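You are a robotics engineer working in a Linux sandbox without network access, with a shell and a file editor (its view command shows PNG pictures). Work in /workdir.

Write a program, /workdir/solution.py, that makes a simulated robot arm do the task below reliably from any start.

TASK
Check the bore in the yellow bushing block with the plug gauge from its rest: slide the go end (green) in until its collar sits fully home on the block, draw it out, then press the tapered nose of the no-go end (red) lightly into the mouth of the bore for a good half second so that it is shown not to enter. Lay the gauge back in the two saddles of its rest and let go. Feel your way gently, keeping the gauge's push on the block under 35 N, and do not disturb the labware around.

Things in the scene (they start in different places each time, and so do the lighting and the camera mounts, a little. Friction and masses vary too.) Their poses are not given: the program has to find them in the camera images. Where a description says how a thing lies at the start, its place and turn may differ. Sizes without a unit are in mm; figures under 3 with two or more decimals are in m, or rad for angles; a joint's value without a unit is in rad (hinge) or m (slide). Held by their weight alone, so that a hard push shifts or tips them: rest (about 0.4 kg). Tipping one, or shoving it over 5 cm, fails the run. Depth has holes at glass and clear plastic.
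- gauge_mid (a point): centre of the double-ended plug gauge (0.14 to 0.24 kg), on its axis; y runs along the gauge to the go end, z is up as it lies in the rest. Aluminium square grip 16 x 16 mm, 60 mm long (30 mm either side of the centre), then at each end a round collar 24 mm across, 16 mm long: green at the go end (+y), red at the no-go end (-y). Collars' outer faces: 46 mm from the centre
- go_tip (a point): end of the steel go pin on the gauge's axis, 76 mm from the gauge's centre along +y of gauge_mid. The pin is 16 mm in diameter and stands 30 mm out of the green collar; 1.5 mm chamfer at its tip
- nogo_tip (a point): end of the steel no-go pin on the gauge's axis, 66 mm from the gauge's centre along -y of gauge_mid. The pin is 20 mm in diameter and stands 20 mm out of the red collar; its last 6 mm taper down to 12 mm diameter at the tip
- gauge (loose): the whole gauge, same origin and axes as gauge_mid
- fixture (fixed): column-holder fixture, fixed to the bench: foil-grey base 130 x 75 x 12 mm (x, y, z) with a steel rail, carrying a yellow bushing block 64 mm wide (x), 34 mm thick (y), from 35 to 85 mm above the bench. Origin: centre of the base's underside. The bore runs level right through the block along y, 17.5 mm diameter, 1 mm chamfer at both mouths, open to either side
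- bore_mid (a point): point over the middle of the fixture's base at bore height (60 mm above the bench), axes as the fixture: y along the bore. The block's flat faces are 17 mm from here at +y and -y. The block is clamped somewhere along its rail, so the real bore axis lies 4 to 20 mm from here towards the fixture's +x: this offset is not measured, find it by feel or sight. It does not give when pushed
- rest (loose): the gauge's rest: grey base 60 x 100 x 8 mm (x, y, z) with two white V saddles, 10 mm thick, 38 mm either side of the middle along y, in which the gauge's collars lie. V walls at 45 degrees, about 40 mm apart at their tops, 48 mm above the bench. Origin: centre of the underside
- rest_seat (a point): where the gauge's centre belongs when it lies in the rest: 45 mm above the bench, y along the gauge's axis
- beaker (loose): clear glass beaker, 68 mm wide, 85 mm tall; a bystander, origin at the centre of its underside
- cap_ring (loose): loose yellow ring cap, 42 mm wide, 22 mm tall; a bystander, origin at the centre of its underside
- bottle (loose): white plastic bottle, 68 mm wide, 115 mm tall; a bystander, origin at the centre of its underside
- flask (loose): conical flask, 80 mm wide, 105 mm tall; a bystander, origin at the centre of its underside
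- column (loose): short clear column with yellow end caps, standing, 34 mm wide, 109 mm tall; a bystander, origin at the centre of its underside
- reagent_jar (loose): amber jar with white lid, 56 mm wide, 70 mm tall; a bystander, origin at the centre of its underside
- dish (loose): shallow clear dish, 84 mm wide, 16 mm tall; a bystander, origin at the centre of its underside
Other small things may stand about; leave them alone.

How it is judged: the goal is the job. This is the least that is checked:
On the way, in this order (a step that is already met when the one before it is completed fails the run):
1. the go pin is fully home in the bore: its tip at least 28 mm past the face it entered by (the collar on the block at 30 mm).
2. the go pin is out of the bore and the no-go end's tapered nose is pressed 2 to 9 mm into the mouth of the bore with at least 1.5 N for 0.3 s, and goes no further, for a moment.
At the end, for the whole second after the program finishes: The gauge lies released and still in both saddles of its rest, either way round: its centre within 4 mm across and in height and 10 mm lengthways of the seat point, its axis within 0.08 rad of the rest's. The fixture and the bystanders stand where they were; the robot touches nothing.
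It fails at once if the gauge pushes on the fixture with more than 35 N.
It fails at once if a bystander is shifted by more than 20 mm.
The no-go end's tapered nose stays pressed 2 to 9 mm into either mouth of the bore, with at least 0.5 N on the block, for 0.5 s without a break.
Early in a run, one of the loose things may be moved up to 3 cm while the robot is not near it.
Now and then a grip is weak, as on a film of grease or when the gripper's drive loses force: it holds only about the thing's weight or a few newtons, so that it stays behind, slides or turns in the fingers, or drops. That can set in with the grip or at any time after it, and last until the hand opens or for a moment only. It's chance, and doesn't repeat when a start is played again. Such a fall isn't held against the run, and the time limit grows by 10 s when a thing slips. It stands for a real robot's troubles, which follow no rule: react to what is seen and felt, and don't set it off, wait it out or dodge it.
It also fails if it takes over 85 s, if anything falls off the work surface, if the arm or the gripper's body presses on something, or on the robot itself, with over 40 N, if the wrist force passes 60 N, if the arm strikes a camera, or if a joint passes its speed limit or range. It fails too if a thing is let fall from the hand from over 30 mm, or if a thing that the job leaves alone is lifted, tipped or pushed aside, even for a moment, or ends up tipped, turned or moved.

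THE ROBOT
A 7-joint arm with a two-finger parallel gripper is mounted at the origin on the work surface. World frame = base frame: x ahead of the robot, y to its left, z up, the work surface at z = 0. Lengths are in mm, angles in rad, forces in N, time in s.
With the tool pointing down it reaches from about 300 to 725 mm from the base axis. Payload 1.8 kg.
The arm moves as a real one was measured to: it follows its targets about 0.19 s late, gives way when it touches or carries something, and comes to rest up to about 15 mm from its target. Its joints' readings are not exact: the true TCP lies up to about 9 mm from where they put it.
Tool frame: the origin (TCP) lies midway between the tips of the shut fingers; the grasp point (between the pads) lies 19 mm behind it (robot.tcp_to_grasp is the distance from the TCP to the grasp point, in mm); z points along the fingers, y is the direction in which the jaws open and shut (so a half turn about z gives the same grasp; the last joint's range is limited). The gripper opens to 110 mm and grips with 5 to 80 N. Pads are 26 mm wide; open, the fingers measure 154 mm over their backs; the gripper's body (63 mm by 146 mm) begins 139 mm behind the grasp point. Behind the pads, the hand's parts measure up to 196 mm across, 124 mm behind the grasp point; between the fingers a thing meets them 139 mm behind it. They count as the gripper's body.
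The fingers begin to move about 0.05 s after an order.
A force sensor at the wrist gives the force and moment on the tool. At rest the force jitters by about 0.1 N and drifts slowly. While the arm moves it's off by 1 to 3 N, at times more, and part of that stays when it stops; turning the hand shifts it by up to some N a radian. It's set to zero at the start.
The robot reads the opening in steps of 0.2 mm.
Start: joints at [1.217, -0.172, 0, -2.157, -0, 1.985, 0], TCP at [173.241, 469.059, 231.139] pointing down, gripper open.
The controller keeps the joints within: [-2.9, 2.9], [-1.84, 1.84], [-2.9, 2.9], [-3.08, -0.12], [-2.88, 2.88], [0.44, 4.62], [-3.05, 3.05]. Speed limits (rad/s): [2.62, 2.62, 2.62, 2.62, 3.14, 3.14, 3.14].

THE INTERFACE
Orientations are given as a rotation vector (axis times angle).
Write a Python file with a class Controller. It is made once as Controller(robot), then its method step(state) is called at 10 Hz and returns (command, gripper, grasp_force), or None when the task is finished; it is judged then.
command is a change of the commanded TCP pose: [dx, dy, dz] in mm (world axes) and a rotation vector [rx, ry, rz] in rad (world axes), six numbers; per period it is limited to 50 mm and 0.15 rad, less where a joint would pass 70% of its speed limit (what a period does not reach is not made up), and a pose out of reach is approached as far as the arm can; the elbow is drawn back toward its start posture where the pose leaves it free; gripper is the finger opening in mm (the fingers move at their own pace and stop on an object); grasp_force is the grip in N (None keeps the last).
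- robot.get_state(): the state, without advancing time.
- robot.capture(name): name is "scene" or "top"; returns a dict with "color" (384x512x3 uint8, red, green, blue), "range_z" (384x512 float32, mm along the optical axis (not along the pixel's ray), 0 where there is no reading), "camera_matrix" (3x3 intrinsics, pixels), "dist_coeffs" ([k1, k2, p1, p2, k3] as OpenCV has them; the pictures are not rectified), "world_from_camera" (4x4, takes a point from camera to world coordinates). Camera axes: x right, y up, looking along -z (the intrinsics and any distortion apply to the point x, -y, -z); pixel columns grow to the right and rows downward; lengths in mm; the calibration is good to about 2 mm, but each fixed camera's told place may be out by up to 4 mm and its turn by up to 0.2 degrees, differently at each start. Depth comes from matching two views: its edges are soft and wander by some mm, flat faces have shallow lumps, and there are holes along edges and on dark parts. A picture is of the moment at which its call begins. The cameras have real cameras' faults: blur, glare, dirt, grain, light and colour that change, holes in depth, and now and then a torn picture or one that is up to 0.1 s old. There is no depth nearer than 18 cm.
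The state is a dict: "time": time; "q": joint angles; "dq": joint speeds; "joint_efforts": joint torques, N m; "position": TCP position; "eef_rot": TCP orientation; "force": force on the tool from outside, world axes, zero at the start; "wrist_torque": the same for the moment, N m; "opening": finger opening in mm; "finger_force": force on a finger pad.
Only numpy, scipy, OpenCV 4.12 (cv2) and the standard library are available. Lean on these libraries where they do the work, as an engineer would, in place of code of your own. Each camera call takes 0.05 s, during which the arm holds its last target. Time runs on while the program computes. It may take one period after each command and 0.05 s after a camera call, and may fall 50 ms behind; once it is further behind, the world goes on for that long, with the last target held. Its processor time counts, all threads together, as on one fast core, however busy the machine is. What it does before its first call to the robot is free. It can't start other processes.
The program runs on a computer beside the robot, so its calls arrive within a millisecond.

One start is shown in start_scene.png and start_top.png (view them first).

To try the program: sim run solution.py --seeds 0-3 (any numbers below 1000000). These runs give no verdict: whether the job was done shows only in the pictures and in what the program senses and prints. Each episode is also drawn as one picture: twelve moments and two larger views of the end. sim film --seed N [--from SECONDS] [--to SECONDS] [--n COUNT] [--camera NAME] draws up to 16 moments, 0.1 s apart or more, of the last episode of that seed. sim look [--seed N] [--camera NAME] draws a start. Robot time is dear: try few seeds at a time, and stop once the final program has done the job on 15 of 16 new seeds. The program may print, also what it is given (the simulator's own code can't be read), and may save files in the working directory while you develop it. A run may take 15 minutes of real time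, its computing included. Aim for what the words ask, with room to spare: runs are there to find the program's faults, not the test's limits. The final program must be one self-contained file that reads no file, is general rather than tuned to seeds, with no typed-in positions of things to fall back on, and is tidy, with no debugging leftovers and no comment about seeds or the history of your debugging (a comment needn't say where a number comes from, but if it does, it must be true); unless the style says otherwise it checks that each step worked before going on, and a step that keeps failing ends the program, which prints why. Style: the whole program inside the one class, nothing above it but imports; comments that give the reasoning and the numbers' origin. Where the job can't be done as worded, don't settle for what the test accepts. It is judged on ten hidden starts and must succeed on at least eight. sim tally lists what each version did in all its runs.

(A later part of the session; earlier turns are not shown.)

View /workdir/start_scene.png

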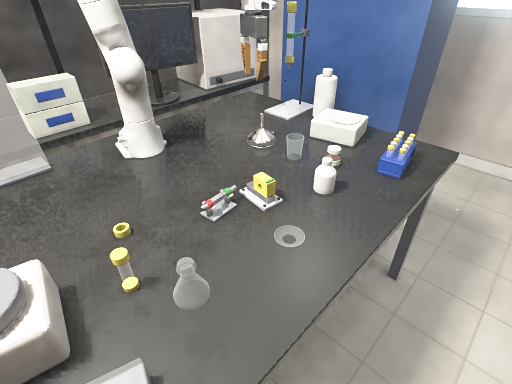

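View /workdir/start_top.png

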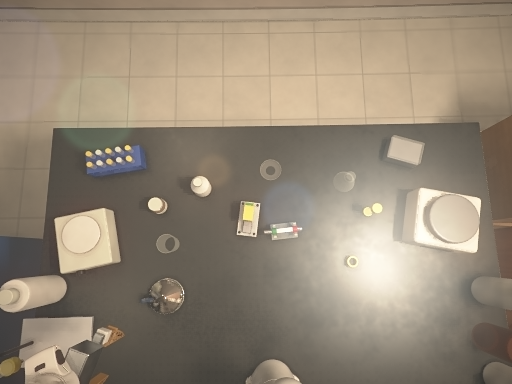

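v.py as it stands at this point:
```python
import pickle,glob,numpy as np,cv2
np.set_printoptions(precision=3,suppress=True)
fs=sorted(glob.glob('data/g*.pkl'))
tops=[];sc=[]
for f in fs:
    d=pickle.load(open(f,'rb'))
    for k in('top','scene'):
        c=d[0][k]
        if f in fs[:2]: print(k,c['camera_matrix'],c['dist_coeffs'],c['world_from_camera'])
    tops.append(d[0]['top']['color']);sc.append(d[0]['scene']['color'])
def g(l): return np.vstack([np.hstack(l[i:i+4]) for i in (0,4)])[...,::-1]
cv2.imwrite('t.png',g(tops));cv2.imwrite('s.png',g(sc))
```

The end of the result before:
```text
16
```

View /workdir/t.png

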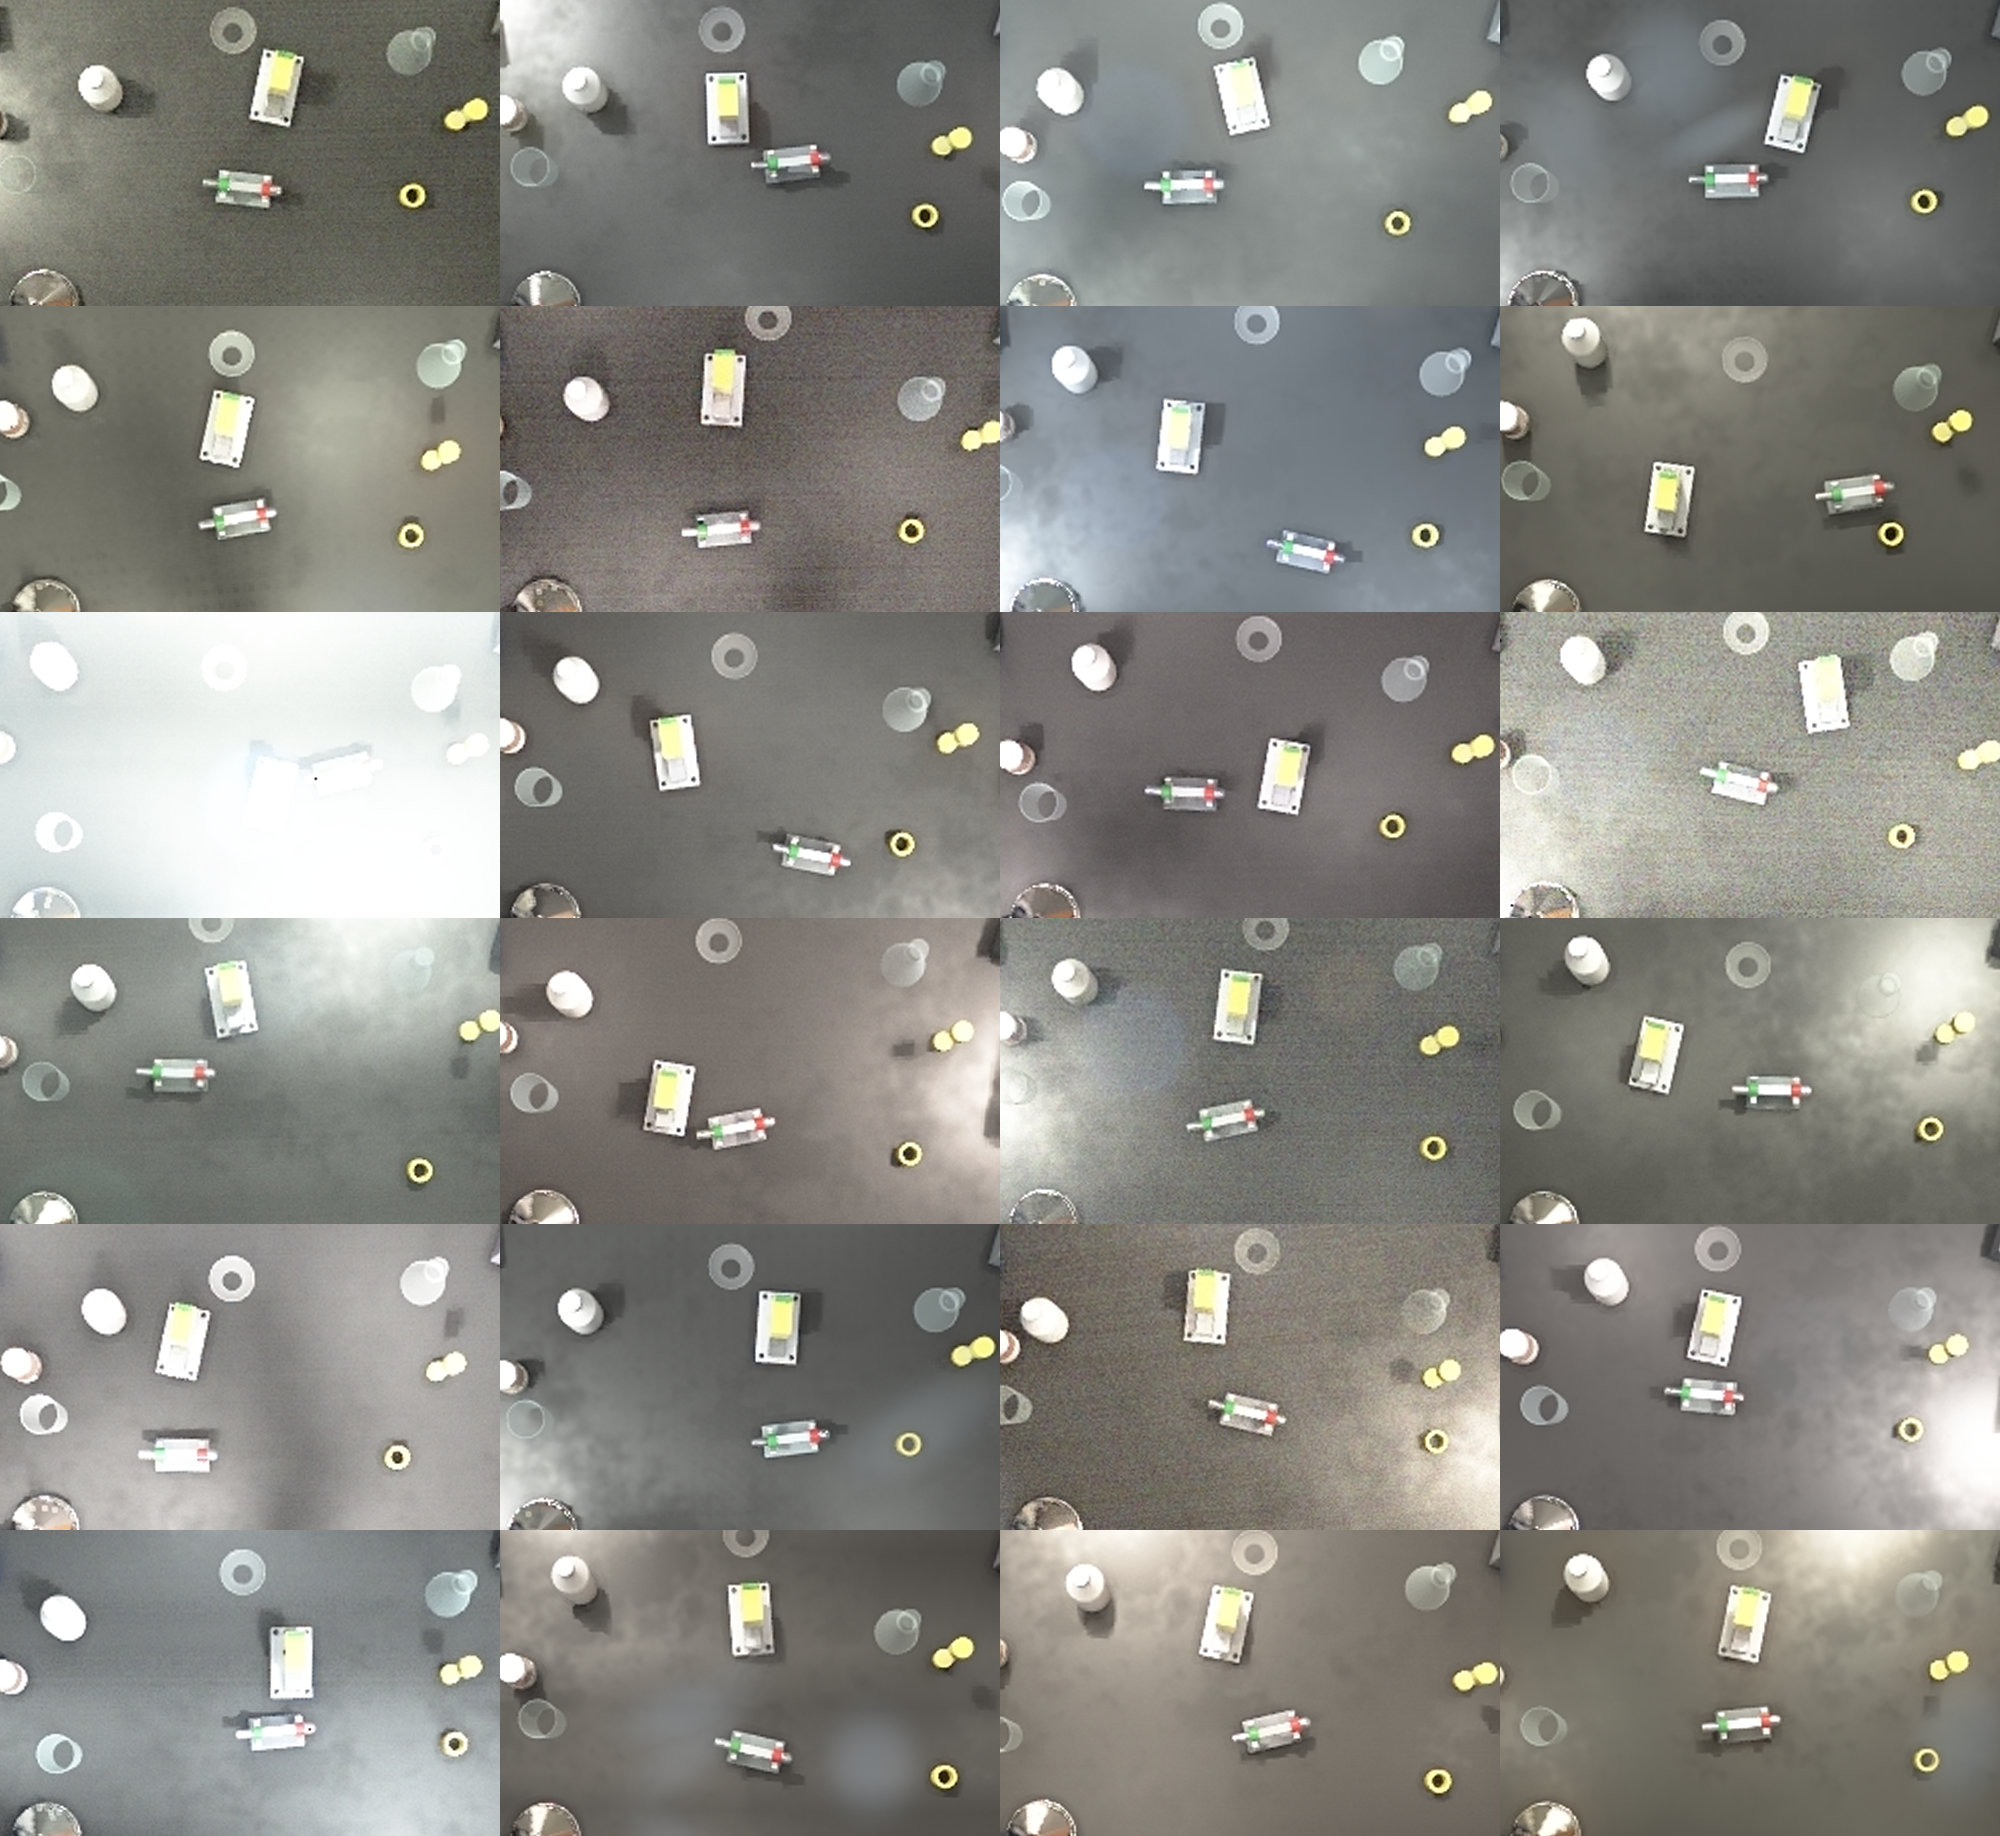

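```bash
cd /workdir; cat > v4.py <<'E'
import pickle,glob,numpy as np,cv2
exec(open('v2.py').read().split("for k in")[0])
rows=[]
for f in fs:
    d=pickle.load(open(f,'rb'))
    col=np.median([x['scene']['color'] for x in d],0).astype(np.uint8)
    rows.append(cv2.resize(col[140:260,150:350,::-1],None,fx=2.5,fy=2.5,interpolation=cv2.INTER_CUBIC))
cv2.imwrite('s.png',np.vstack([np.hstack(rows[i:i+4]) for i in range(0,24,4)]))
d=pickle.load(open(fs[8],'rb'));o=[]
for x in d:
    c=x['top'];W=cloud(c);h=np.clip((W[...,2]+10)*2.4,0,255).astype(np.uint8);h=cv2.applyColorMap(h,cv2.COLORMAP_TURBO);h[c['range_z']==0]=0
    o.append(np.vstack([c['color'][...,::-1],h]))
cv2.imwrite('t.png',np.hstack(o))
d=pickle.load(open(fs[0],'rb'))
z=np.array([x['top']['range_z'][230:270,290:330] for x in d]);z[z==0]=np.nan
print('temporal',np.nanmean(np.nanstd(z,0)), 'spatial',np.nanstd(np.nanmean([np.where(x['top']['range_z']>0,cloud(x['top'])[...,2],np.nan)[230:270,290:330] for x in d],0)))
E
python3 v4.py
```

View /workdir/s.png

View /workdir/t.png

```text
temporal 2.684507 spatial 2.09576656784028
```

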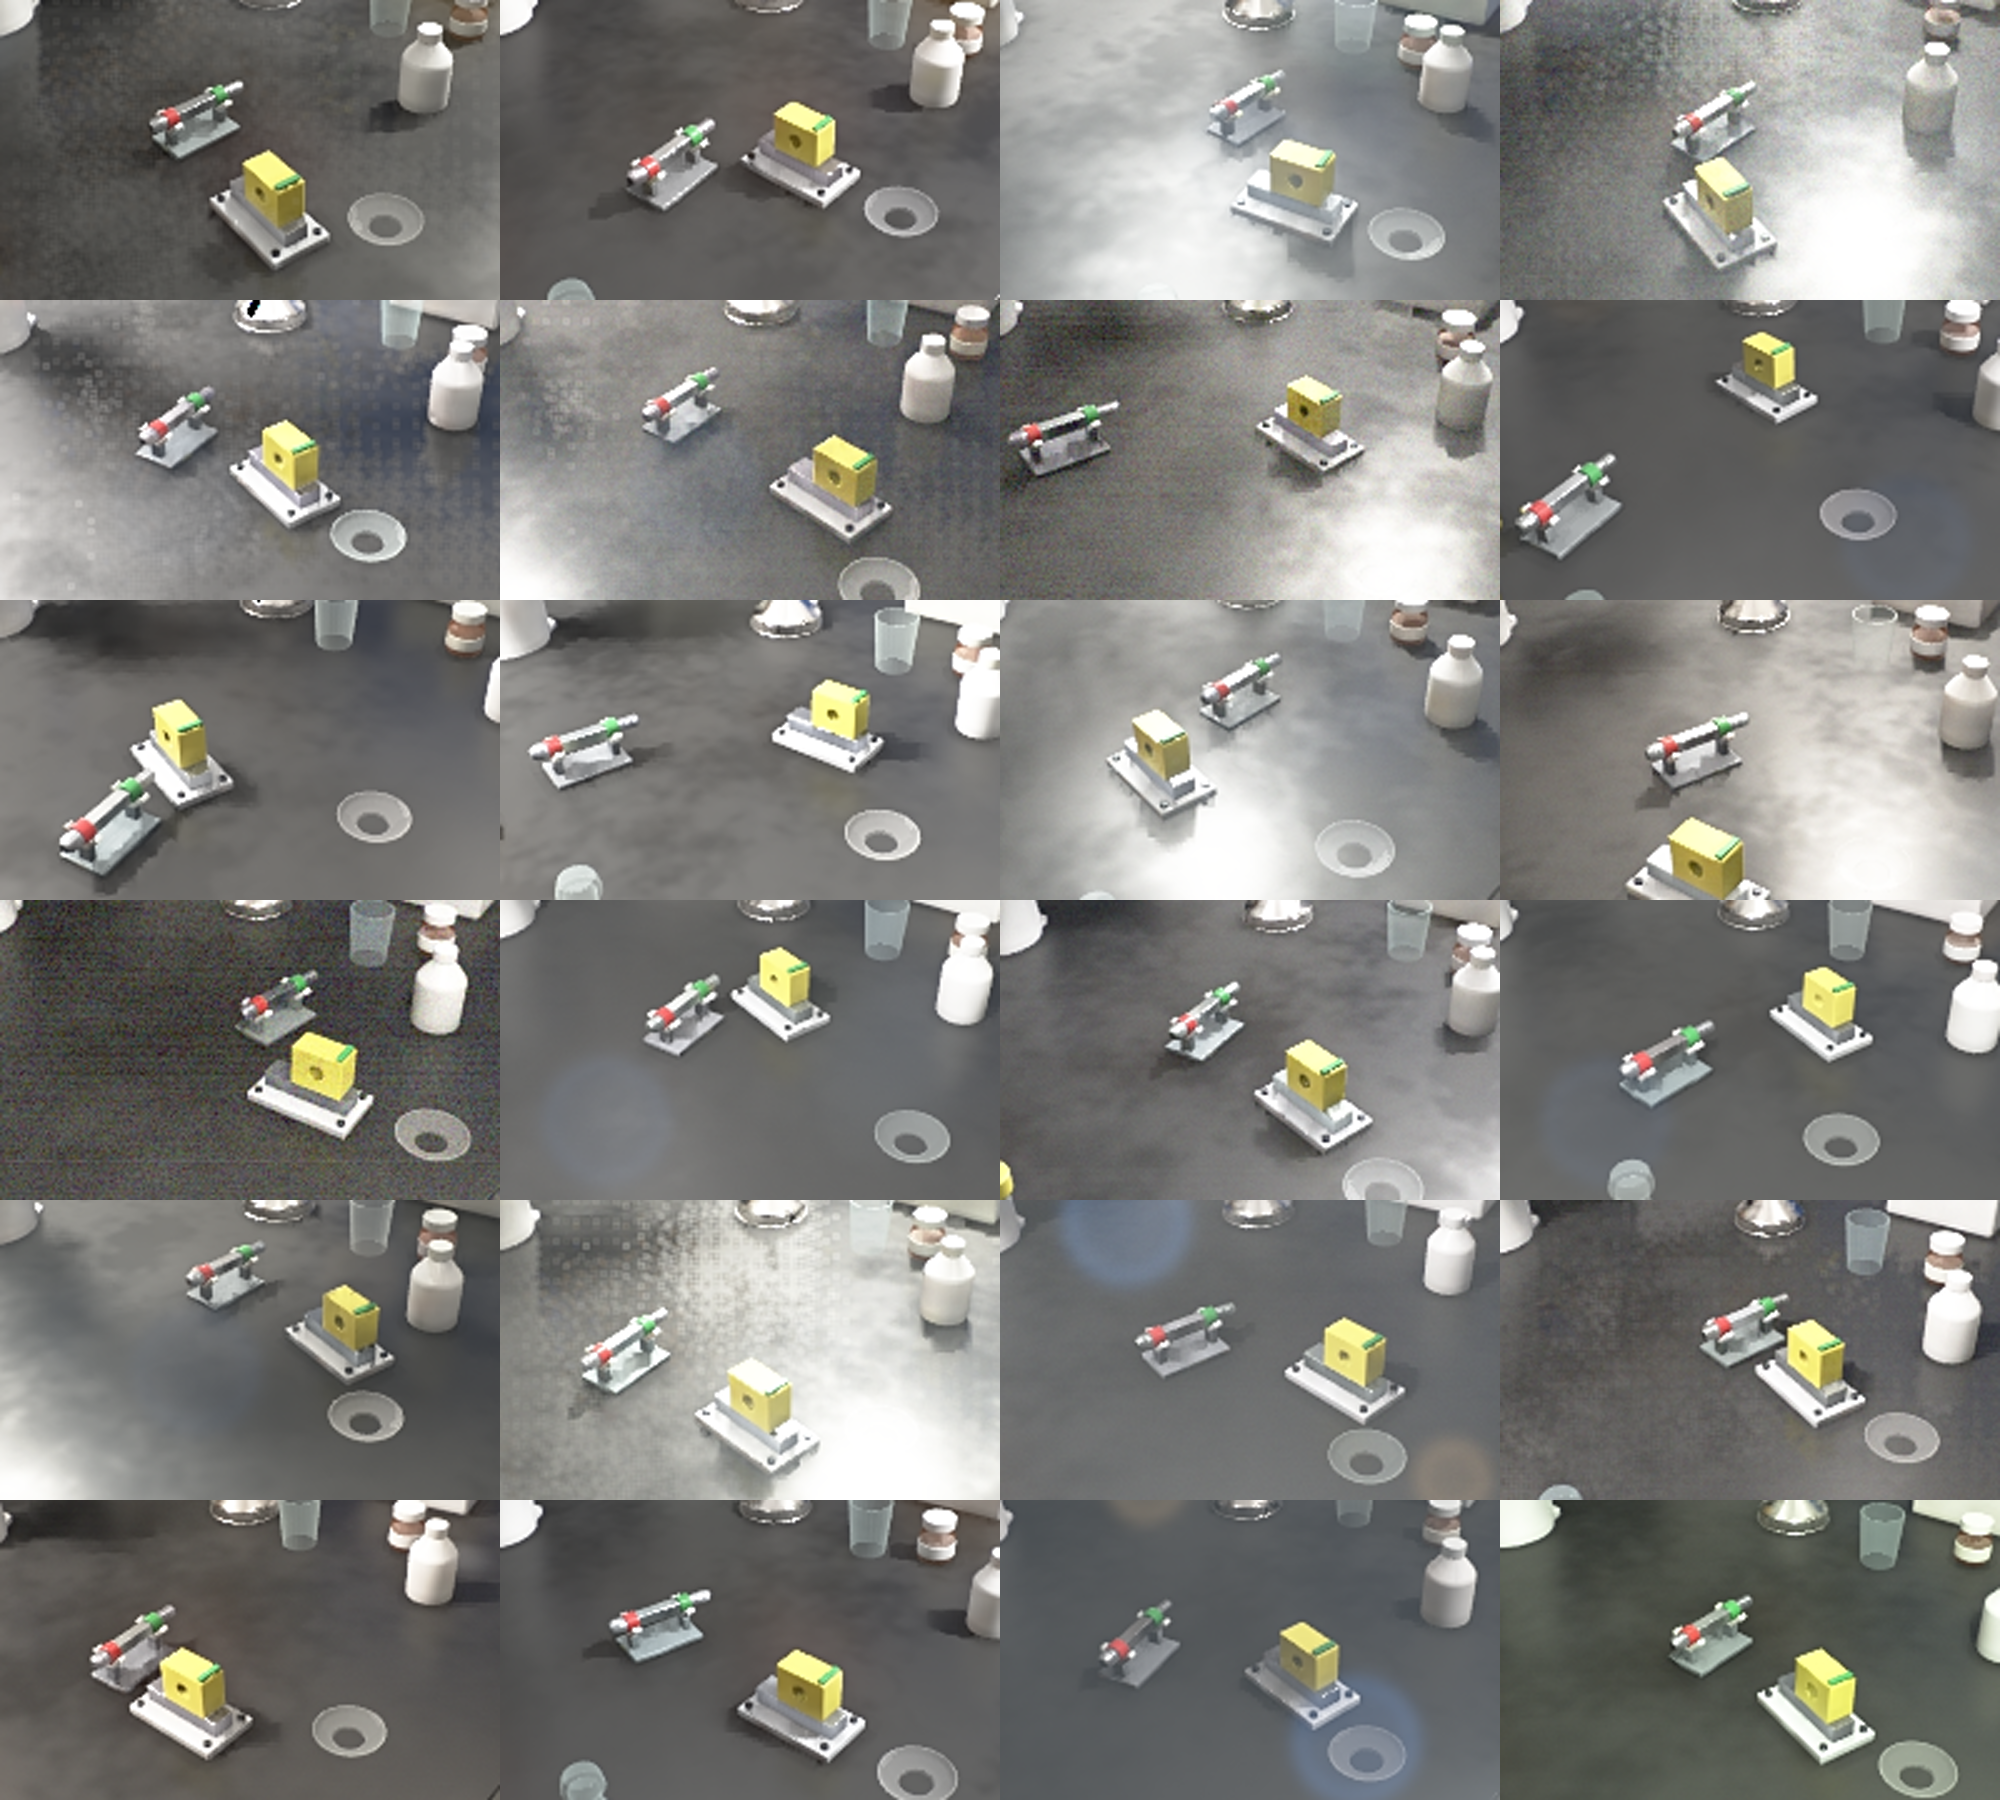

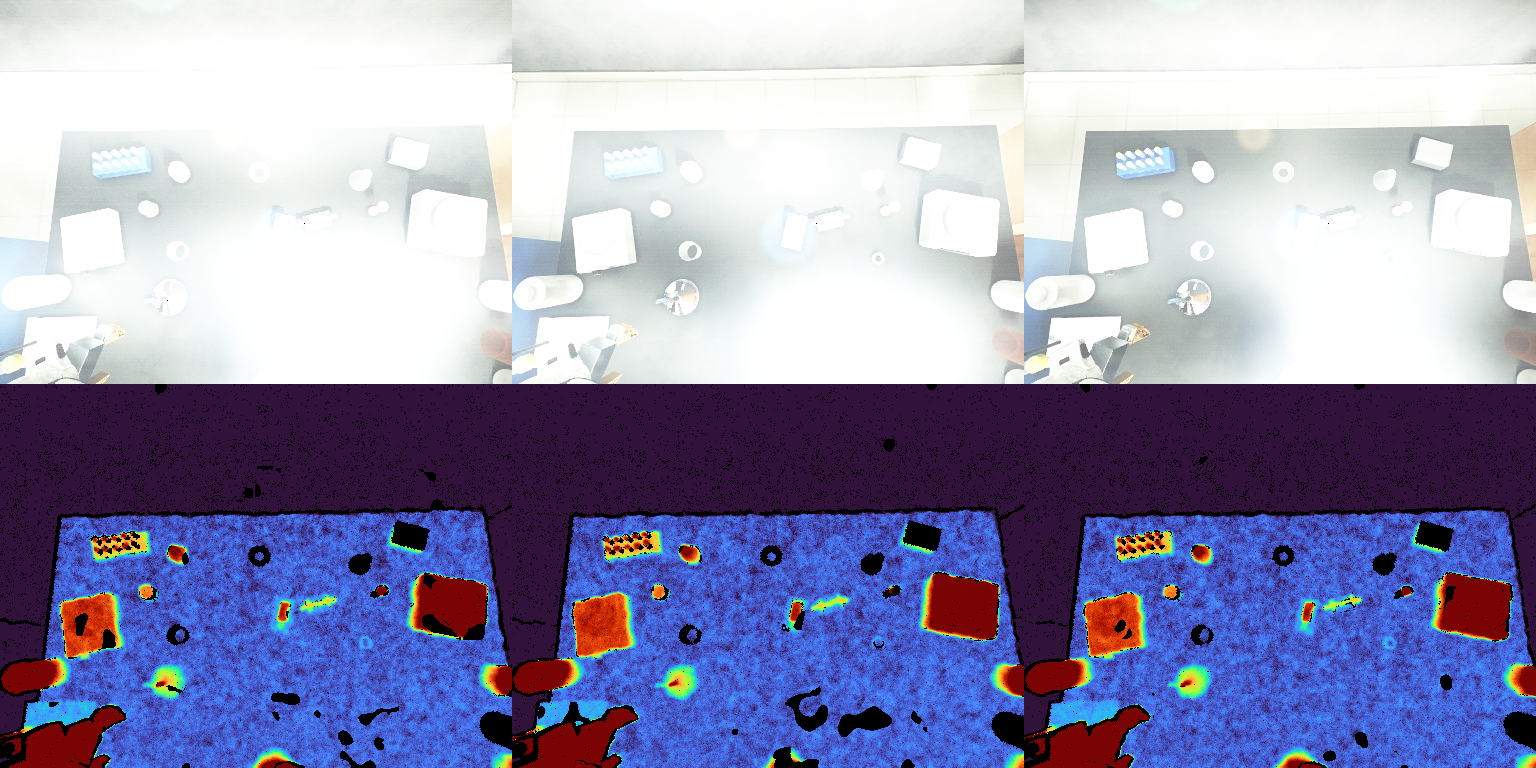

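```bash
cd /workdir; cat > per.py <<'E'
import itertools
from types import SimpleNamespace
import cv2, numpy as np
from scipy import ndimage, optimize
from scipy.spatial.transform import Rotation
class P:
    UP=np.array([0,0,1.])
    def view(self, shots):
        first=shots[0]
        rgb=np.stack([s['color'] for s in shots])
        rgb=np.sort(rgb,0)[1:-1].mean(0,dtype=np.float32) if len(shots)>2 else rgb.mean(0,dtype=np.float32)
        z=np.stack([s['range_z'] for s in shots]); n=(z>0).sum(0)
        z=np.where(n>0,z.sum(0)/np.maximum(n,1),np.nan)
        K=first['camera_matrix'];D=np.asarray(first['dist_coeffs'],float);T=first['world_from_camera']
        R=T[:3,:3]*[1,-1,-1]
        uv=np.indices(z.shape,dtype=np.float32)[::-1].reshape(2,-1).T
        rays=np.c_[cv2.undistortPoints(uv[:,None].copy(),K,D)[:,0],np.ones(len(uv))]@R.T
        rays=rays.reshape(*z.shape,3)
        return SimpleNamespace(rgb=rgb,K=K,D=D,R=R,eye=T[:3,3],rays=rays,cloud=T[:3,3]+rays*z[...,None])
    def project(self,v,pts):
        p=(np.reshape(pts,(-1,3))-v.eye)@v.R
        return cv2.projectPoints(p,np.zeros(3),np.zeros(3),v.K,v.D)[0][:,0]
    def frame(self,yaw):
        c,s=np.cos(yaw),np.sin(yaw)
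        return np.array([[c,-s,0],[s,c,0],[0,0,1]])
    def on_bench(self,v,zmax):
        c=v.cloud; r=np.hypot(c[...,0],c[...,1])
        return (r>280)&(r<820)&(c[...,0]>0)&(c[...,2]>-15)&(c[...,2]<zmax)
    def rough_block(self,v):
        r,g,b=cv2.split(cv2.GaussianBlur(v.rgb,(0,0),1))
        m=(np.minimum(r,g)-b>25)&self.on_bench(v,105)&(v.cloud[...,2]>25)
        lab,n=ndimage.label(ndimage.binary_closing(m))
        best=None
        for i in range(1,n+1):
            p=v.cloud[(lab==i)&m]
            if len(p)<60: continue
            top=p[p[:,2]>np.percentile(p[:,2],95)-15]
            if abs(np.median(top[:,2])-82)>14: continue
            area=len(p)*(np.linalg.norm(p.mean(0)-v.eye)/v.K[0,0])**2
            if best is None or area>best[0]: best=(area,top[:,:2].mean(0))
        return best
    def edges(self,v,pose,bore=0):
        """pose: x,y,yaw,shift. returns segments in block frame"""
        F=self.frame(pose[2]);eye=(v.eye-[pose[0],pose[1],0])@F
        segs=[]
        def box(lo,hi,base):
            lo,hi=np.array(lo,float),np.array(hi,float)
            for ax in range(3):
                a,b=[i for i in range(3) if i!=ax]
                for sa,sb in itertools.product((0,1),repeat=2):
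                    p=lo.copy();p[a]=(lo,hi)[sa][a];p[b]=(lo,hi)[sb][b]
                    if base and (ax==2 or not sb): continue
                    if (eye[a]-p[a])*(2*sa-1)<0 and (eye[b]-p[b])*(2*sb-1)<0: continue
                    t=np.linspace(lo[ax]+2,hi[ax]-2,4*max(1,round((hi[ax]-lo[ax])/16)))
                    q=np.tile(p,(len(t),1));q[:,ax]=t
                    for c in q.reshape(-1,4,3): segs.append((c,np.tile(np.eye(3)[ax],(4,1)),base))
        box((-32,-17,35),(32,17,85),0);box((-65,-37.5,0),(65,37.5,12),1)
        return segs
    def fit_block(self,v,pose,full=True):
        segs=self.edges(v,pose)
        pts=np.concatenate([s[0] for s in segs]);tan=np.concatenate([s[1] for s in segs]);base=np.repeat([s[2] for s in segs],4)
        def world(p): return (pts-np.outer(base*p[3],[1,0,0]))@self.frame(p[2]).T+[p[0],p[1],0]
        uv=self.project(v,world(pose));t=self.project(v,world(pose)+tan@self.frame(pose[2]).T)-uv
        n=t[:,::-1]*[1,-1]/np.linalg.norm(t,axis=1)[:,None]
        hull=cv2.convexHull(uv[base==0].astype(np.float32))
        seen=np.array([not b or cv2.pointPolygonTest(hull,tuple(u),True)<-2 for u,b in zip(uv,base)]).reshape(-1,4).all(1)
        def score(p):
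            uv=self.project(v,world(p))
            s=np.stack([uv+.7*n,uv-.7*n]).astype(np.float32)
            c=cv2.remap(v.rgb,s,None,cv2.INTER_CUBIC)
            d=(c[0]-c[1]).reshape(-1,4,3).mean(1)
            lum=d.mean(1,keepdims=True)
            e=np.sqrt(lum[:,0]**2+(3*(d-lum)**2).sum(1)*(base[::4]==0))
            return -np.sqrt(e+4)[seen].sum()
        return score
    def block_silhouette(self,v,xy):
        u=self.project(v,[*xy,60])[0].round().astype(int)-32
        r,g,b=cv2.split(v.rgb[u[1]:u[1]+64,u[0]:u[0]+64])
        y=g-b;y=y-np.median(y);y=np.clip(y/(0.7*np.percentile(y,96)),0,1)
        corners=np.array(list(itertools.product((-32,32),(-17,17),(35,85))),float)
        def cost(p):
            uv=self.project(v,corners@self.frame(p[2]/50).T+[p[0],p[1],0])-u
            m=np.zeros((256,256),np.uint8)
            cv2.fillConvexPoly(m,cv2.convexHull(((uv*4+1.5)*16).astype(np.int32)),255,shift=4)
            return ((cv2.resize(m,(64,64),interpolation=cv2.INTER_AREA)/255-y)**2).sum()
        fits=[self.simplex(cost,[*xy,a*50],5,60) for a in np.arange(-1.5,1.6,.5)]
        b=min(fits,key=lambda f:f.fun)
        return np.array([b.x[0],b.x[1],b.x[2]/50]),b.fun
    def simplex(self,f,x,step,n):
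        x=np.array(x,float)
        return optimize.minimize(f,x,method='Nelder-Mead',options=dict(initial_simplex=np.vstack([x,x+np.eye(len(x))*step]),maxfev=n,xatol=.05,fatol=.02))
    def refine(self,v,p):
        sc=self.fit_block(v,p)
        f=lambda q:sc([q[0],q[1],q[2]/50,q[3]])
        fits=[self.simplex(f,[p[0],p[1],p[2]*50+d,s],2,150) for s in (7,12,17) for d in (-2,2)]
        b=min(fits,key=lambda f:f.fun)
        return b.x/[1,1,50,1],b.fun
if __name__=='__main__':
    import pickle,glob,time
    np.set_printoptions(precision=3,suppress=True,linewidth=200)
    s=P();out=[]
    for f in sorted(glob.glob('data/g*.pkl')):
        d=pickle.load(open(f,'rb'));t=time.time()
        vs=[s.view([x[k] for x in d]) for k in('scene','top')]
        t1=time.time()
        a,xy=s.rough_block(vs[0]);p,c=s.block_silhouette(vs[0],xy);t2=time.time()
        p1,c1=s.refine(vs[0],[*p,12])
        fits=[s.refine(vs[1],p1+[dx,dy,0,0]) for dx,dy in((0,0),(4,4),(-4,4),(4,-4),(-4,-4))];p2,c2=min(fits,key=lambda f:f[1])
        print(int(a),p,int(c),p1-[*p,0],int(c1),p2-p1,int(c2),'%.2f %.2f %.2f'%(t1-t,t2-t1,time.time()-t2))
        o=[]
        for v,q in zip(vs,(p1,p2)):
            u=s.project(v,[q[0],q[1],40])[0].astype(int)-32
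            im=cv2.resize(v.rgb[u[1]:u[1]+64,u[0]:u[0]+64,::-1].astype(np.uint8),None,fx=4,fy=4,interpolation=cv2.INTER_CUBIC)
            pts=np.concatenate([c-[b*q[3],0,0] for c,_,b in s.edges(v,q)]+[[[9.75*np.cos(a),-17,60+9.75*np.sin(a)] for a in np.arange(0,6.28,.5)]])
            for w in (s.project(v,pts@s.frame(q[2]).T+[q[0],q[1],0])-u)*4+1.5: cv2.circle(im,tuple(w.round().astype(int)),1,(0,0,255),-1)
            o.append(im)
        out.append(np.hstack(o))
    cv2.imwrite('t.png',np.vstack([np.hstack(out[i:i+4]) for i in range(0,24,4)]))
E
python3 per.py
```

View /workdir/t.png

```text
3838 [706.393 -50.534  -0.214] 4 [ 0.35  -1.403  0.011 11.379] -425 [ 7.328 -1.343  0.     2.784] -480 0.07 0.03 0.46
4160 [666.723  44.325   0.056] 6 [ 0.715 -1.882 -0.006  3.395] -425 [ 9.389 -0.676 -0.013 10.749] -484 0.07 0.03 0.43
2782 [699.121   8.49    0.225] 25 [ 1.255 -1.342  0.002  8.676] -366 [-1.624 10.101 -0.001  5.21 ] -385 0.06 0.03 0.44
3086 [658.865 -79.67   -0.249] 27 [ 0.673 -1.628  0.003 15.308] -376 [11.106 -2.076  0.001  3.874] -480 0.06 0.03 0.46
3839 [646.676  45.864  -0.178] 11 [ 0.382 -1.153 -0.019 10.923] -419 [ 4.157 -4.655 -0.016  4.241] -451 0.05 0.03 0.45
4179 [727.903  52.089  -0.07 ] 8 [ 0.03  -1.877  0.026 18.249] -427 [ 1.159 -2.231 -0.019  3.539] -481 0.07 0.03 0.46
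3784 [625.885 126.901  -0.103] 26 [ 1.275 -1.188 -0.009  3.88 ] -415 [4.815 0.67  0.008 6.358] -457 0.07 0.03 0.42
3885 [514.215 154.604  -0.098] 9 [-0.621 -2.491 -0.025 17.42 ] -439 [-0.094 -4.15  -0.016 -9.695] -467 0.05 0.03 0.46
3737 [531.593 -40.374  -0.212] 49 [-0.035 -0.878 -0.013  3.837] -411 [16.141 -1.265 -0.008 18.237] -135 0.05 0.03 0.35
4301 [626.11  138.885   0.157] 13 [-0.099  0.755 -0.021 16.36 ] -392 [-5.971  1.543  0.015  1.976] -461 0.04 0.03 0.46
2407 [570.739 -61.434  -0.183] 102 [ 0.434 -0.754  0.004 10.678] -398 [ 7.958 -5.236 -0.007 10.482] -507 0.05 0.03 0.45
4083 [ 717.199 -133.841    0.135] 13 [ 1.287 -0.995  0.001 14.836] -432 [9.004 0.8   0.011 3.127] -317 0.05 0.03 0.44
4355 [725.068  36.751   0.165] 21 [ 0.041 -0.773  0.034 12.581] -436 [ 2.5    0.955 -0.019  3.269] -384 0.05 0.03 0.44
4069 [543.63  141.562  -0.161] 18 [ 0.482 -0.547  0.027  8.255] -397 [-5.63   6.672 -0.028  0.841] -511 0.05 0.03 0.47
3877 [698.045  21.646  -0.112] 8 [ 0.96  -1.119 -0.014  3.743] -438 [4.39  1.134 0.001 1.32 ] -506 0.05 0.03 0.45
4167 [623.695 168.635  -0.207] 5 [-0.395 -0.697  0.003 10.854] -413 [-0.465  2.276 -0.02   2.025] -502 0.05 0.03 0.43
3968 [668.116 119.782  -0.206] 8 [ 0.293 -1.573 -0.    18.494] -409 [-2.435  1.602  0.001  3.751] -407 0.04 0.03 0.44
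2789 [685.828 -59.958  -0.086] 154 [-1.514  0.705  0.022  5.256] -368 [-4.935  6.322 -0.002  3.458] -519 0.04 0.03 0.43
4119 [728.158  83.817  -0.111] 16 [ 0.33  -1.056  0.047 12.545] -398 [-4.474 -3.479 -0.008  2.45 ] -453 0.04 0.03 0.45
4083 [673.531  63.397  -0.202] 35 [ 0.195 -0.676  0.005  6.849] -422 [ 5.885  1.588 -0.02   1.885] -512 0.05 0.03 0.45
4221 [628.047 -76.135  -0.001] 31 [ 0.592 -0.4    0.011  8.568] -415 [ 8.124 -0.633 -0.009 10.68 ] -451 0.05 0.03 0.44
3984 [707.92    3.878   0.077] 6 [ 0.802 -2.335  0.002  5.914] -441 [ 1.507 -2.747 -0.011  6.044] -455 0.04 0.03 0.44
3361 [693.955  42.68   -0.216] 18 [ 0.248 -3.152  0.025 11.13 ] -375 [ 9.3    0.069 -0.016  4.375] -432 0.05 0.03 0.46
4136 [701.693  12.873  -0.197] 7 [-0.757 -1.078  0.004  6.308] -442 [ 2.006 -4.748 -0.005  8.163] -456 0.05 0.03 0.45
```

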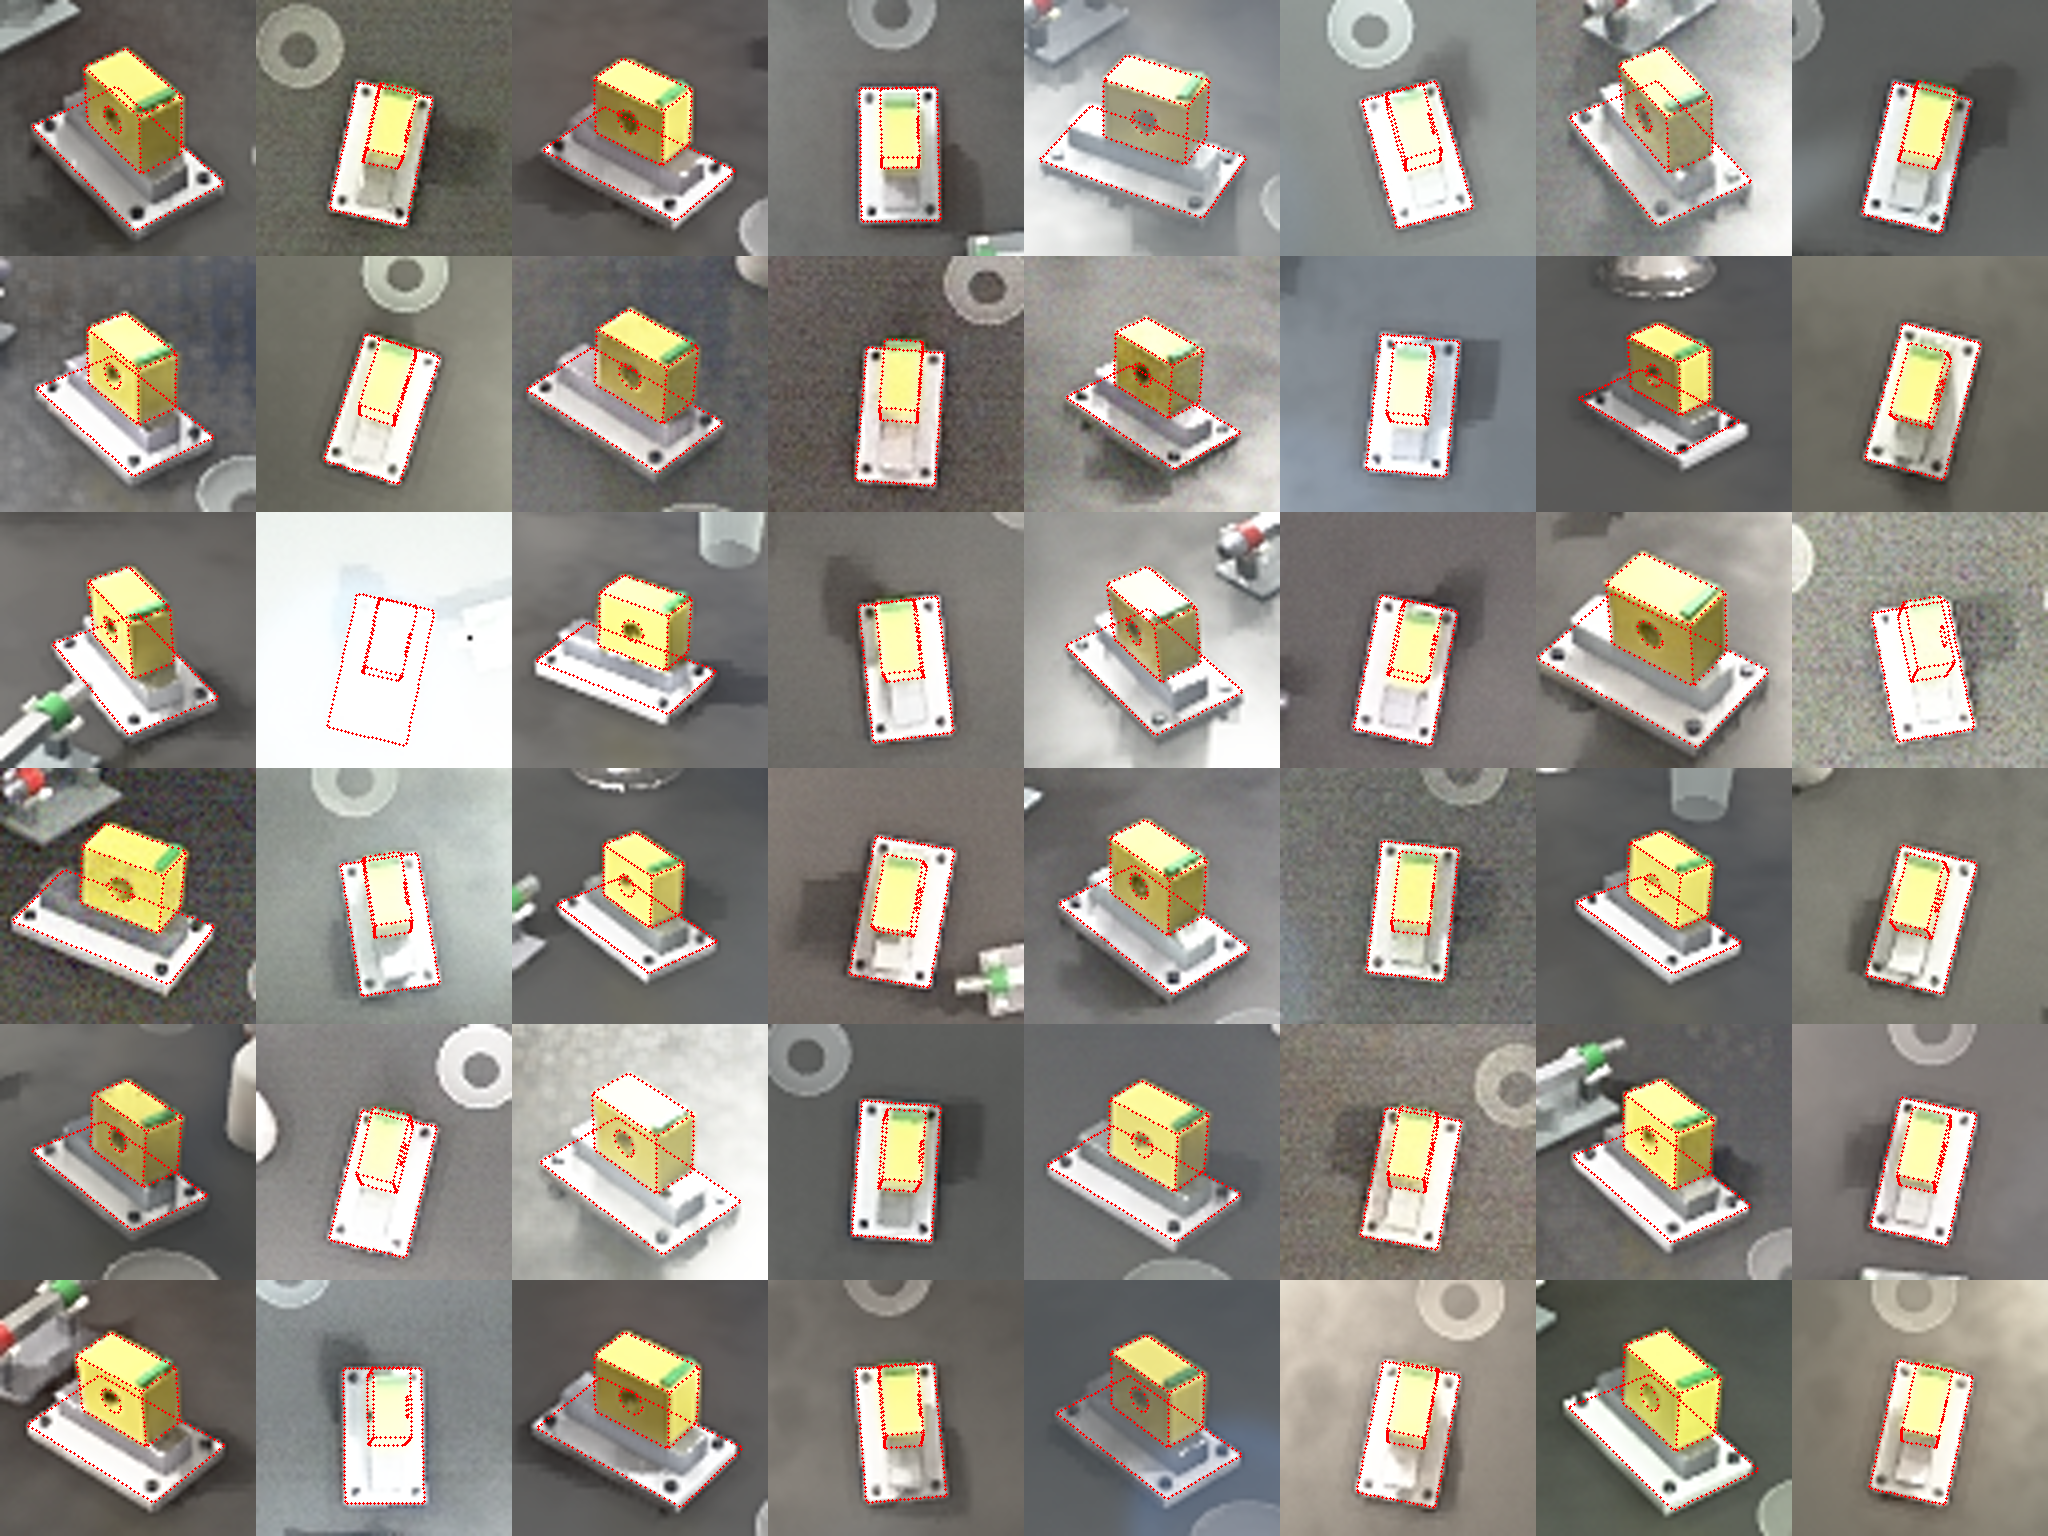

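```bash
cd /workdir; cat > per2.py <<'E'
    def chroma(self,rgb):
        r,g,b=cv2.split(rgb)
        return g-np.maximum(r,b), r-np.maximum(g,b)-np.abs(g-b)
    def rough_gauge(self,v):
        ok=self.on_bench(v,200);blobs=[]
        for c in self.chroma(cv2.GaussianBlur(v.rgb,(0,0),1)):
            c=c-np.median(c[ok])
            lab,n=ndimage.label((c>10)&ok);L=[]
            for i,sl in enumerate(ndimage.find_objects(lab),1):
                m=lab[sl]==i
                if 5<=m.sum()<=250: L.append((c[sl][m].sum(),np.average(v.cloud[sl][m],0,c[sl][m])))
            blobs.append(L)
        pairs=[(a*b,g,r) for a,g in blobs[0] for b,r in blobs[1] if abs(np.linalg.norm(g-r)-76)<16]
        if not pairs: return None
        _,g,r=max(pairs,key=lambda p:p[0])
        return (g+r)/2,np.arctan2(*(g-r)[1::-1])-np.pi/2
    def gauge_fit(self,v,c,yaw):
        u=self.project(v,c)[0].round().astype(int)-32
        maps=[np.clip(m-np.median(m),0,None) for m in self.chroma(v.rgb[u[1]:u[1]+64,u[0]:u[0]+64])]
        a=np.arange(12)*np.pi/6
        def ring(r,y0,y1): return np.array([[r*np.cos(t),y,r*np.sin(t)] for t in a for y in(y0,y1)])
        grip=np.array(list(itertools.product((-8,8),(-30,30),(-8,8))),float)
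        parts=[(ring(10,-60,-46),0),(ring(12,-46,-30),2),(grip,0),(ring(12,30,46),1),(ring(8,46,76),0)]
        if (v.eye-c)@self.frame(yaw)[:,1]<0: parts=parts[::-1]
        pts=np.concatenate([p for p,_ in parts]);cut=np.cumsum([len(p) for p,_ in parts])[:-1]
        def cost(p):
            uv=self.project(v,pts@self.frame(p[2]/40).T+[p[0],p[1],45])-u
            m=np.zeros((256,256,3),np.uint8)
            for q,(_,l) in zip(np.split(((uv*4+1.5)*16).astype(np.int32),cut),parts):
                cv2.fillConvexPoly(m,cv2.convexHull(q),((0,0,0),(255,0,0),(0,255,0))[l],shift=4)
            m=cv2.GaussianBlur(cv2.resize(m,(64,64),interpolation=cv2.INTER_AREA).astype(np.float32),(0,0),.7)
            return -50*sum((m[...,i]*maps[i]).sum()/(np.linalg.norm(m[...,i])*np.linalg.norm(maps[i])+1e-6) for i in(0,1))
        b=self.simplex(cost,[c[0],c[1],yaw*40],4,150)
        return b.x/[1,1,40],b.fun
E
python3 - <<'E'
s=open('per.py').read().split("if __name__")[0]+open('per2.py').read()
open('base.py','w').write(s)
E
cat > t2.py <<'E'
from base import *
import pickle,glob,time
np.set_printoptions(precision=3,suppress=True,linewidth=200)
s=P()
for f in sorted(glob.glob('data/g*.pkl')):
    d=pickle.load(open(f,'rb'))
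    vs=[s.view([x[k] for x in d]) for k in('scene','top')];t=time.time()
    c,y=s.rough_gauge(vs[0]);p,e=s.gauge_fit(vs[0],c,y);t=time.time()-t
    q,e2=s.gauge_fit(vs[1],np.r_[p[:2],45],p[2])
    print(c,'%.2f'%y,p,int(e),q-p,int(e2),s.rough_gauge(vs[1]) is None,'%.2f'%t)
E
python3 t2.py
cat base.py > exp1.py; cat >> exp1.py <<'E'
import pickle,time
class Controller(P):
    def __init__(s,robot):
        s.r=robot;s.log=[];s.pics={};s.g=s.run();s.open=110;s.f=60;s.tag=''
    def step(s,st):
        s.st=st;s.p=np.array(st['position']);s.R=Rotation.from_rotvec(st['eef_rot'])
        if not s.log: s.c=s.p.copy();s.cR=s.R
        s.log.append((s.tag,st,s.c.copy(),s.cR.as_rotvec()))
        c0,R0=s.c.copy(),s.cR
        try: next(s.g)
        except StopIteration:
            pickle.dump((s.log,s.pics),open('data/e%d.pkl'%int(time.time()*1000),'wb'));return None
        return np.r_[s.c-c0,(s.cR*R0.inv()).as_rotvec()],s.open,s.f
    def go(s,p,yaw,n,wait=0):
        R=Rotation.from_euler('xz',[np.pi,yaw]);c0,R0=s.c.copy(),s.cR;d=(R*R0.inv()).as_rotvec()
        for i in range(1,n+1):
            t=(1-np.cos(np.pi*i/n))/2
            s.c=c0+t*(p-c0);s.cR=Rotation.from_rotvec(t*d)*R0;yield
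        for i in range(wait): yield
    def ramp(s,d,n,wait=0):
        for i in range(n): s.c=s.c+np.array(d)/n;yield
        for i in range(wait): yield
    def snap(s,k): s.pics[k]={c:[s.r.capture(c) for i in range(3)] for c in('scene','top')}
    def run(s):
        v=s.view([s.r.capture('scene') for i in range(3)])
        b=s.refine(v,[*s.block_silhouette(v,s.rough_block(v)[1])[0],12])[0]
        g=s.gauge_fit(v,*s.rough_gauge(v))[0];print(b,g)
        s.tag='move';s.open=60
        yield from s.go(np.r_[g[:2],220],g[2]+np.pi/2,25)
        yield from s.go(np.r_[g[:2],110],g[2]+np.pi/2,10,10)
        s.snap('hover');g=s.gauge_fit(v:=s.view(s.pics['hover']['scene']),*s.rough_gauge(v))[0];print(g)
        for ax in range(3):
            s.tag='ramp%d'%ax;d=np.eye(3)[ax]*15
            yield from s.ramp(d,15,4);yield from s.ramp(-d,15,4)
        s.tag='down';t=np.r_[g[:2],33]
        yield from s.go(t+s.c-s.p,g[2]+np.pi/2,12,4)
        for i in range(10): s.c=s.c+.25*(t-s.p);yield
        s.tag='close';s.open=0
        for i in range(15): yield
        s.snap('grip');h=s.p-np.r_[g[:2],45];s.tag='lift'
        yield from s.ramp([0,0,30],10);yield from s.ramp([0,0,60],6,8);s.snap('lift')
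        F=s.frame(b[2]);t=np.r_[b[:2],60]+F@[19,-17-76-15,0]+h;s.tag='carry'
        yield from s.go(t+[0,0,80],b[2]+np.pi/2,15);yield from s.go(t,b[2]+np.pi/2,10,4)
        for i in range(10): s.c=s.c+.25*(t-s.p);yield
        s.snap('front');s.tag='touch';f0=s.st['force']
        for i in range(60):
            s.c=s.c+F[:,1]*.8;yield
            if (f0-s.st['force'])@F[:,1]>12: break
        for i in range(6): yield
        s.tag='slide'
        yield from s.ramp(-F[:,0]*28,35,5);s.snap('in')
E
sim run exp1.py --seeds 1-2
```

```text
[507.463  15.965  46.514] -0.06 [505.799  12.161  -0.099] -93 [ 8.517 -2.068 -0.021] -91 False 0.02
[555.167 -68.444  42.301] 0.13 [558.842 -75.87    0.121] -94 [ 1.814 -1.265 -0.011] -95 False 0.01
[520.681 113.146  45.618] 0.01 [521.692 105.458   0.043] -79 [-4.389  7.623 -0.034] -95 False 0.02
[524.124  36.353  53.376] 0.03 [515.38   38.447   0.036] -76 [12.966 -4.122 -0.008] -97 False 0.02
[467.722  24.092  50.722] 0.17 [463.635  22.124   0.186] -96 [ 5.714 -3.973  0.008] -94 False 0.02
[451.324  54.084  48.238] 0.04 [449.502  50.308   0.094] -90 [ 0.859 -3.505 -0.017] -88 False 0.02
[ 406.097 -102.848   45.967] -0.21 [ 404.775 -104.539   -0.218] -83 [ 3.888  0.524 -0.002] -93 False 0.02
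[ 521.438 -188.787   51.739] 0.22 [ 514.305 -189.093    0.151] -98 [ 2.626 -3.565 -0.014] -96 False 0.02
[ 564.056 -169.094   45.102] 0.28 [ 565.277 -174.025    0.243] -94 [ 5.482  4.427 -0.103] -14 True 0.02
[ 409.58  -107.729   39.339] -0.20 [ 416.757 -113.93    -0.202] -92 [-4.579 -0.295  0.012] -97 False 0.02
[527.227 121.397  46.669] 0.02 [525.948 115.817  -0.019] -87 [-0.584 -4.112 -0.002] -96 False 0.02
[542.078  17.421  48.43 ] -0.30 [536.11   17.342  -0.229] -90 [10.444 -3.042 -0.021] -69 False 0.02
[570.004 135.392  46.901] 0.08 [568.484 130.283  -0.015] -71 [ 4.371 -1.088  0.002] -94 False 0.02
[472.907  25.115  41.814] 0.25 [478.027  15.51    0.202] -97 [-4.777  5.722 -0.006] -93 False 0.02
[478.884  47.668  41.797] 0.19 [484.206  37.65    0.216] -90 [ 4.677  2.675 -0.028] -88 False 0.01
[540.567 -39.855  45.43 ] 0.08 [540.296 -45.017  -0.008] -98 [ 1.41   2.454 -0.024] -94 False 0.02
[431.334 136.981  40.693] 0.07 [438.02  125.016  -0.015] -91 [-0.116 -0.922  0.038] -84 False 0.02
[470.836 -77.242  43.241] 0.11 [472.019 -83.234   0.12 ] -86 [-7.015  7.219  0.01 ] -97 False 0.02
[512.946  11.926  43.318] -0.13 [514.39    6.267  -0.219] -94 [-3.175 -5.875 -0.013] -89 False 0.02
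[536.218  82.717  45.976] -0.06 [534.76   78.088  -0.086] -91 [ 8.924 -0.749 -0.009] -95 False 0.02
[486.979 -43.239  45.051] 0.15 [488.752 -49.171   0.112] -85 [-0.442 -0.911 -0.032] -79 False 0.02
[445.857   0.646  41.142] -0.22 [448.285  -5.064  -0.211] -96 [ 5.549 -5.246 -0.03 ] -92 False 0.01
[491.312 -45.329  54.937] 0.15 [482.216 -43.33    0.227] -98 [ 8.754  0.849 -0.011] -96 False 0.02
[497.99   23.268  43.914] 0.08 [499.99   16.155   0.111] -96 [ 3.563 -4.521 -0.022] -94 False 0.02
seed 1: ran (40.02 s, 0.17 s of it while the program computed)
  peaks (forces smoothed over 0.04 s; joint_speed as a share of its limit): {'wrist_N': 11.23, 'joint_speed': 0.4}
  printed:
    [7.00348439e+02 6.98459730e+00 2.28128470e-01 8.63438533e+00] [5.21795518e+02 1.05529231e+02 4.06233686e-02]
    [5.21503207e+02 1.05261155e+02 3.06059327e-02]
seed 2: ran (40.01 s, 0.16 s of it while the program computed)
  peaks (forces smoothed over 0.04 s; joint_speed as a share of its limit): {'wrist_N': 11.48, 'joint_speed': 0.36}
  printed:
    [ 7.06710342e+02 -5.18918004e+01 -2.01138966e-01  1.15299059e+01] [ 5.05626207e+02  1.22090789e+01 -9.68423866e-02]
    [ 5.05847602e+02  1.22486875e+01 -1.03679940e-01]
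seed 1 drawn, picture: /workdir/pics/film_26_1.png
seed 2 drawn, picture: /workdir/pics/film_26_2.png
2 run
```

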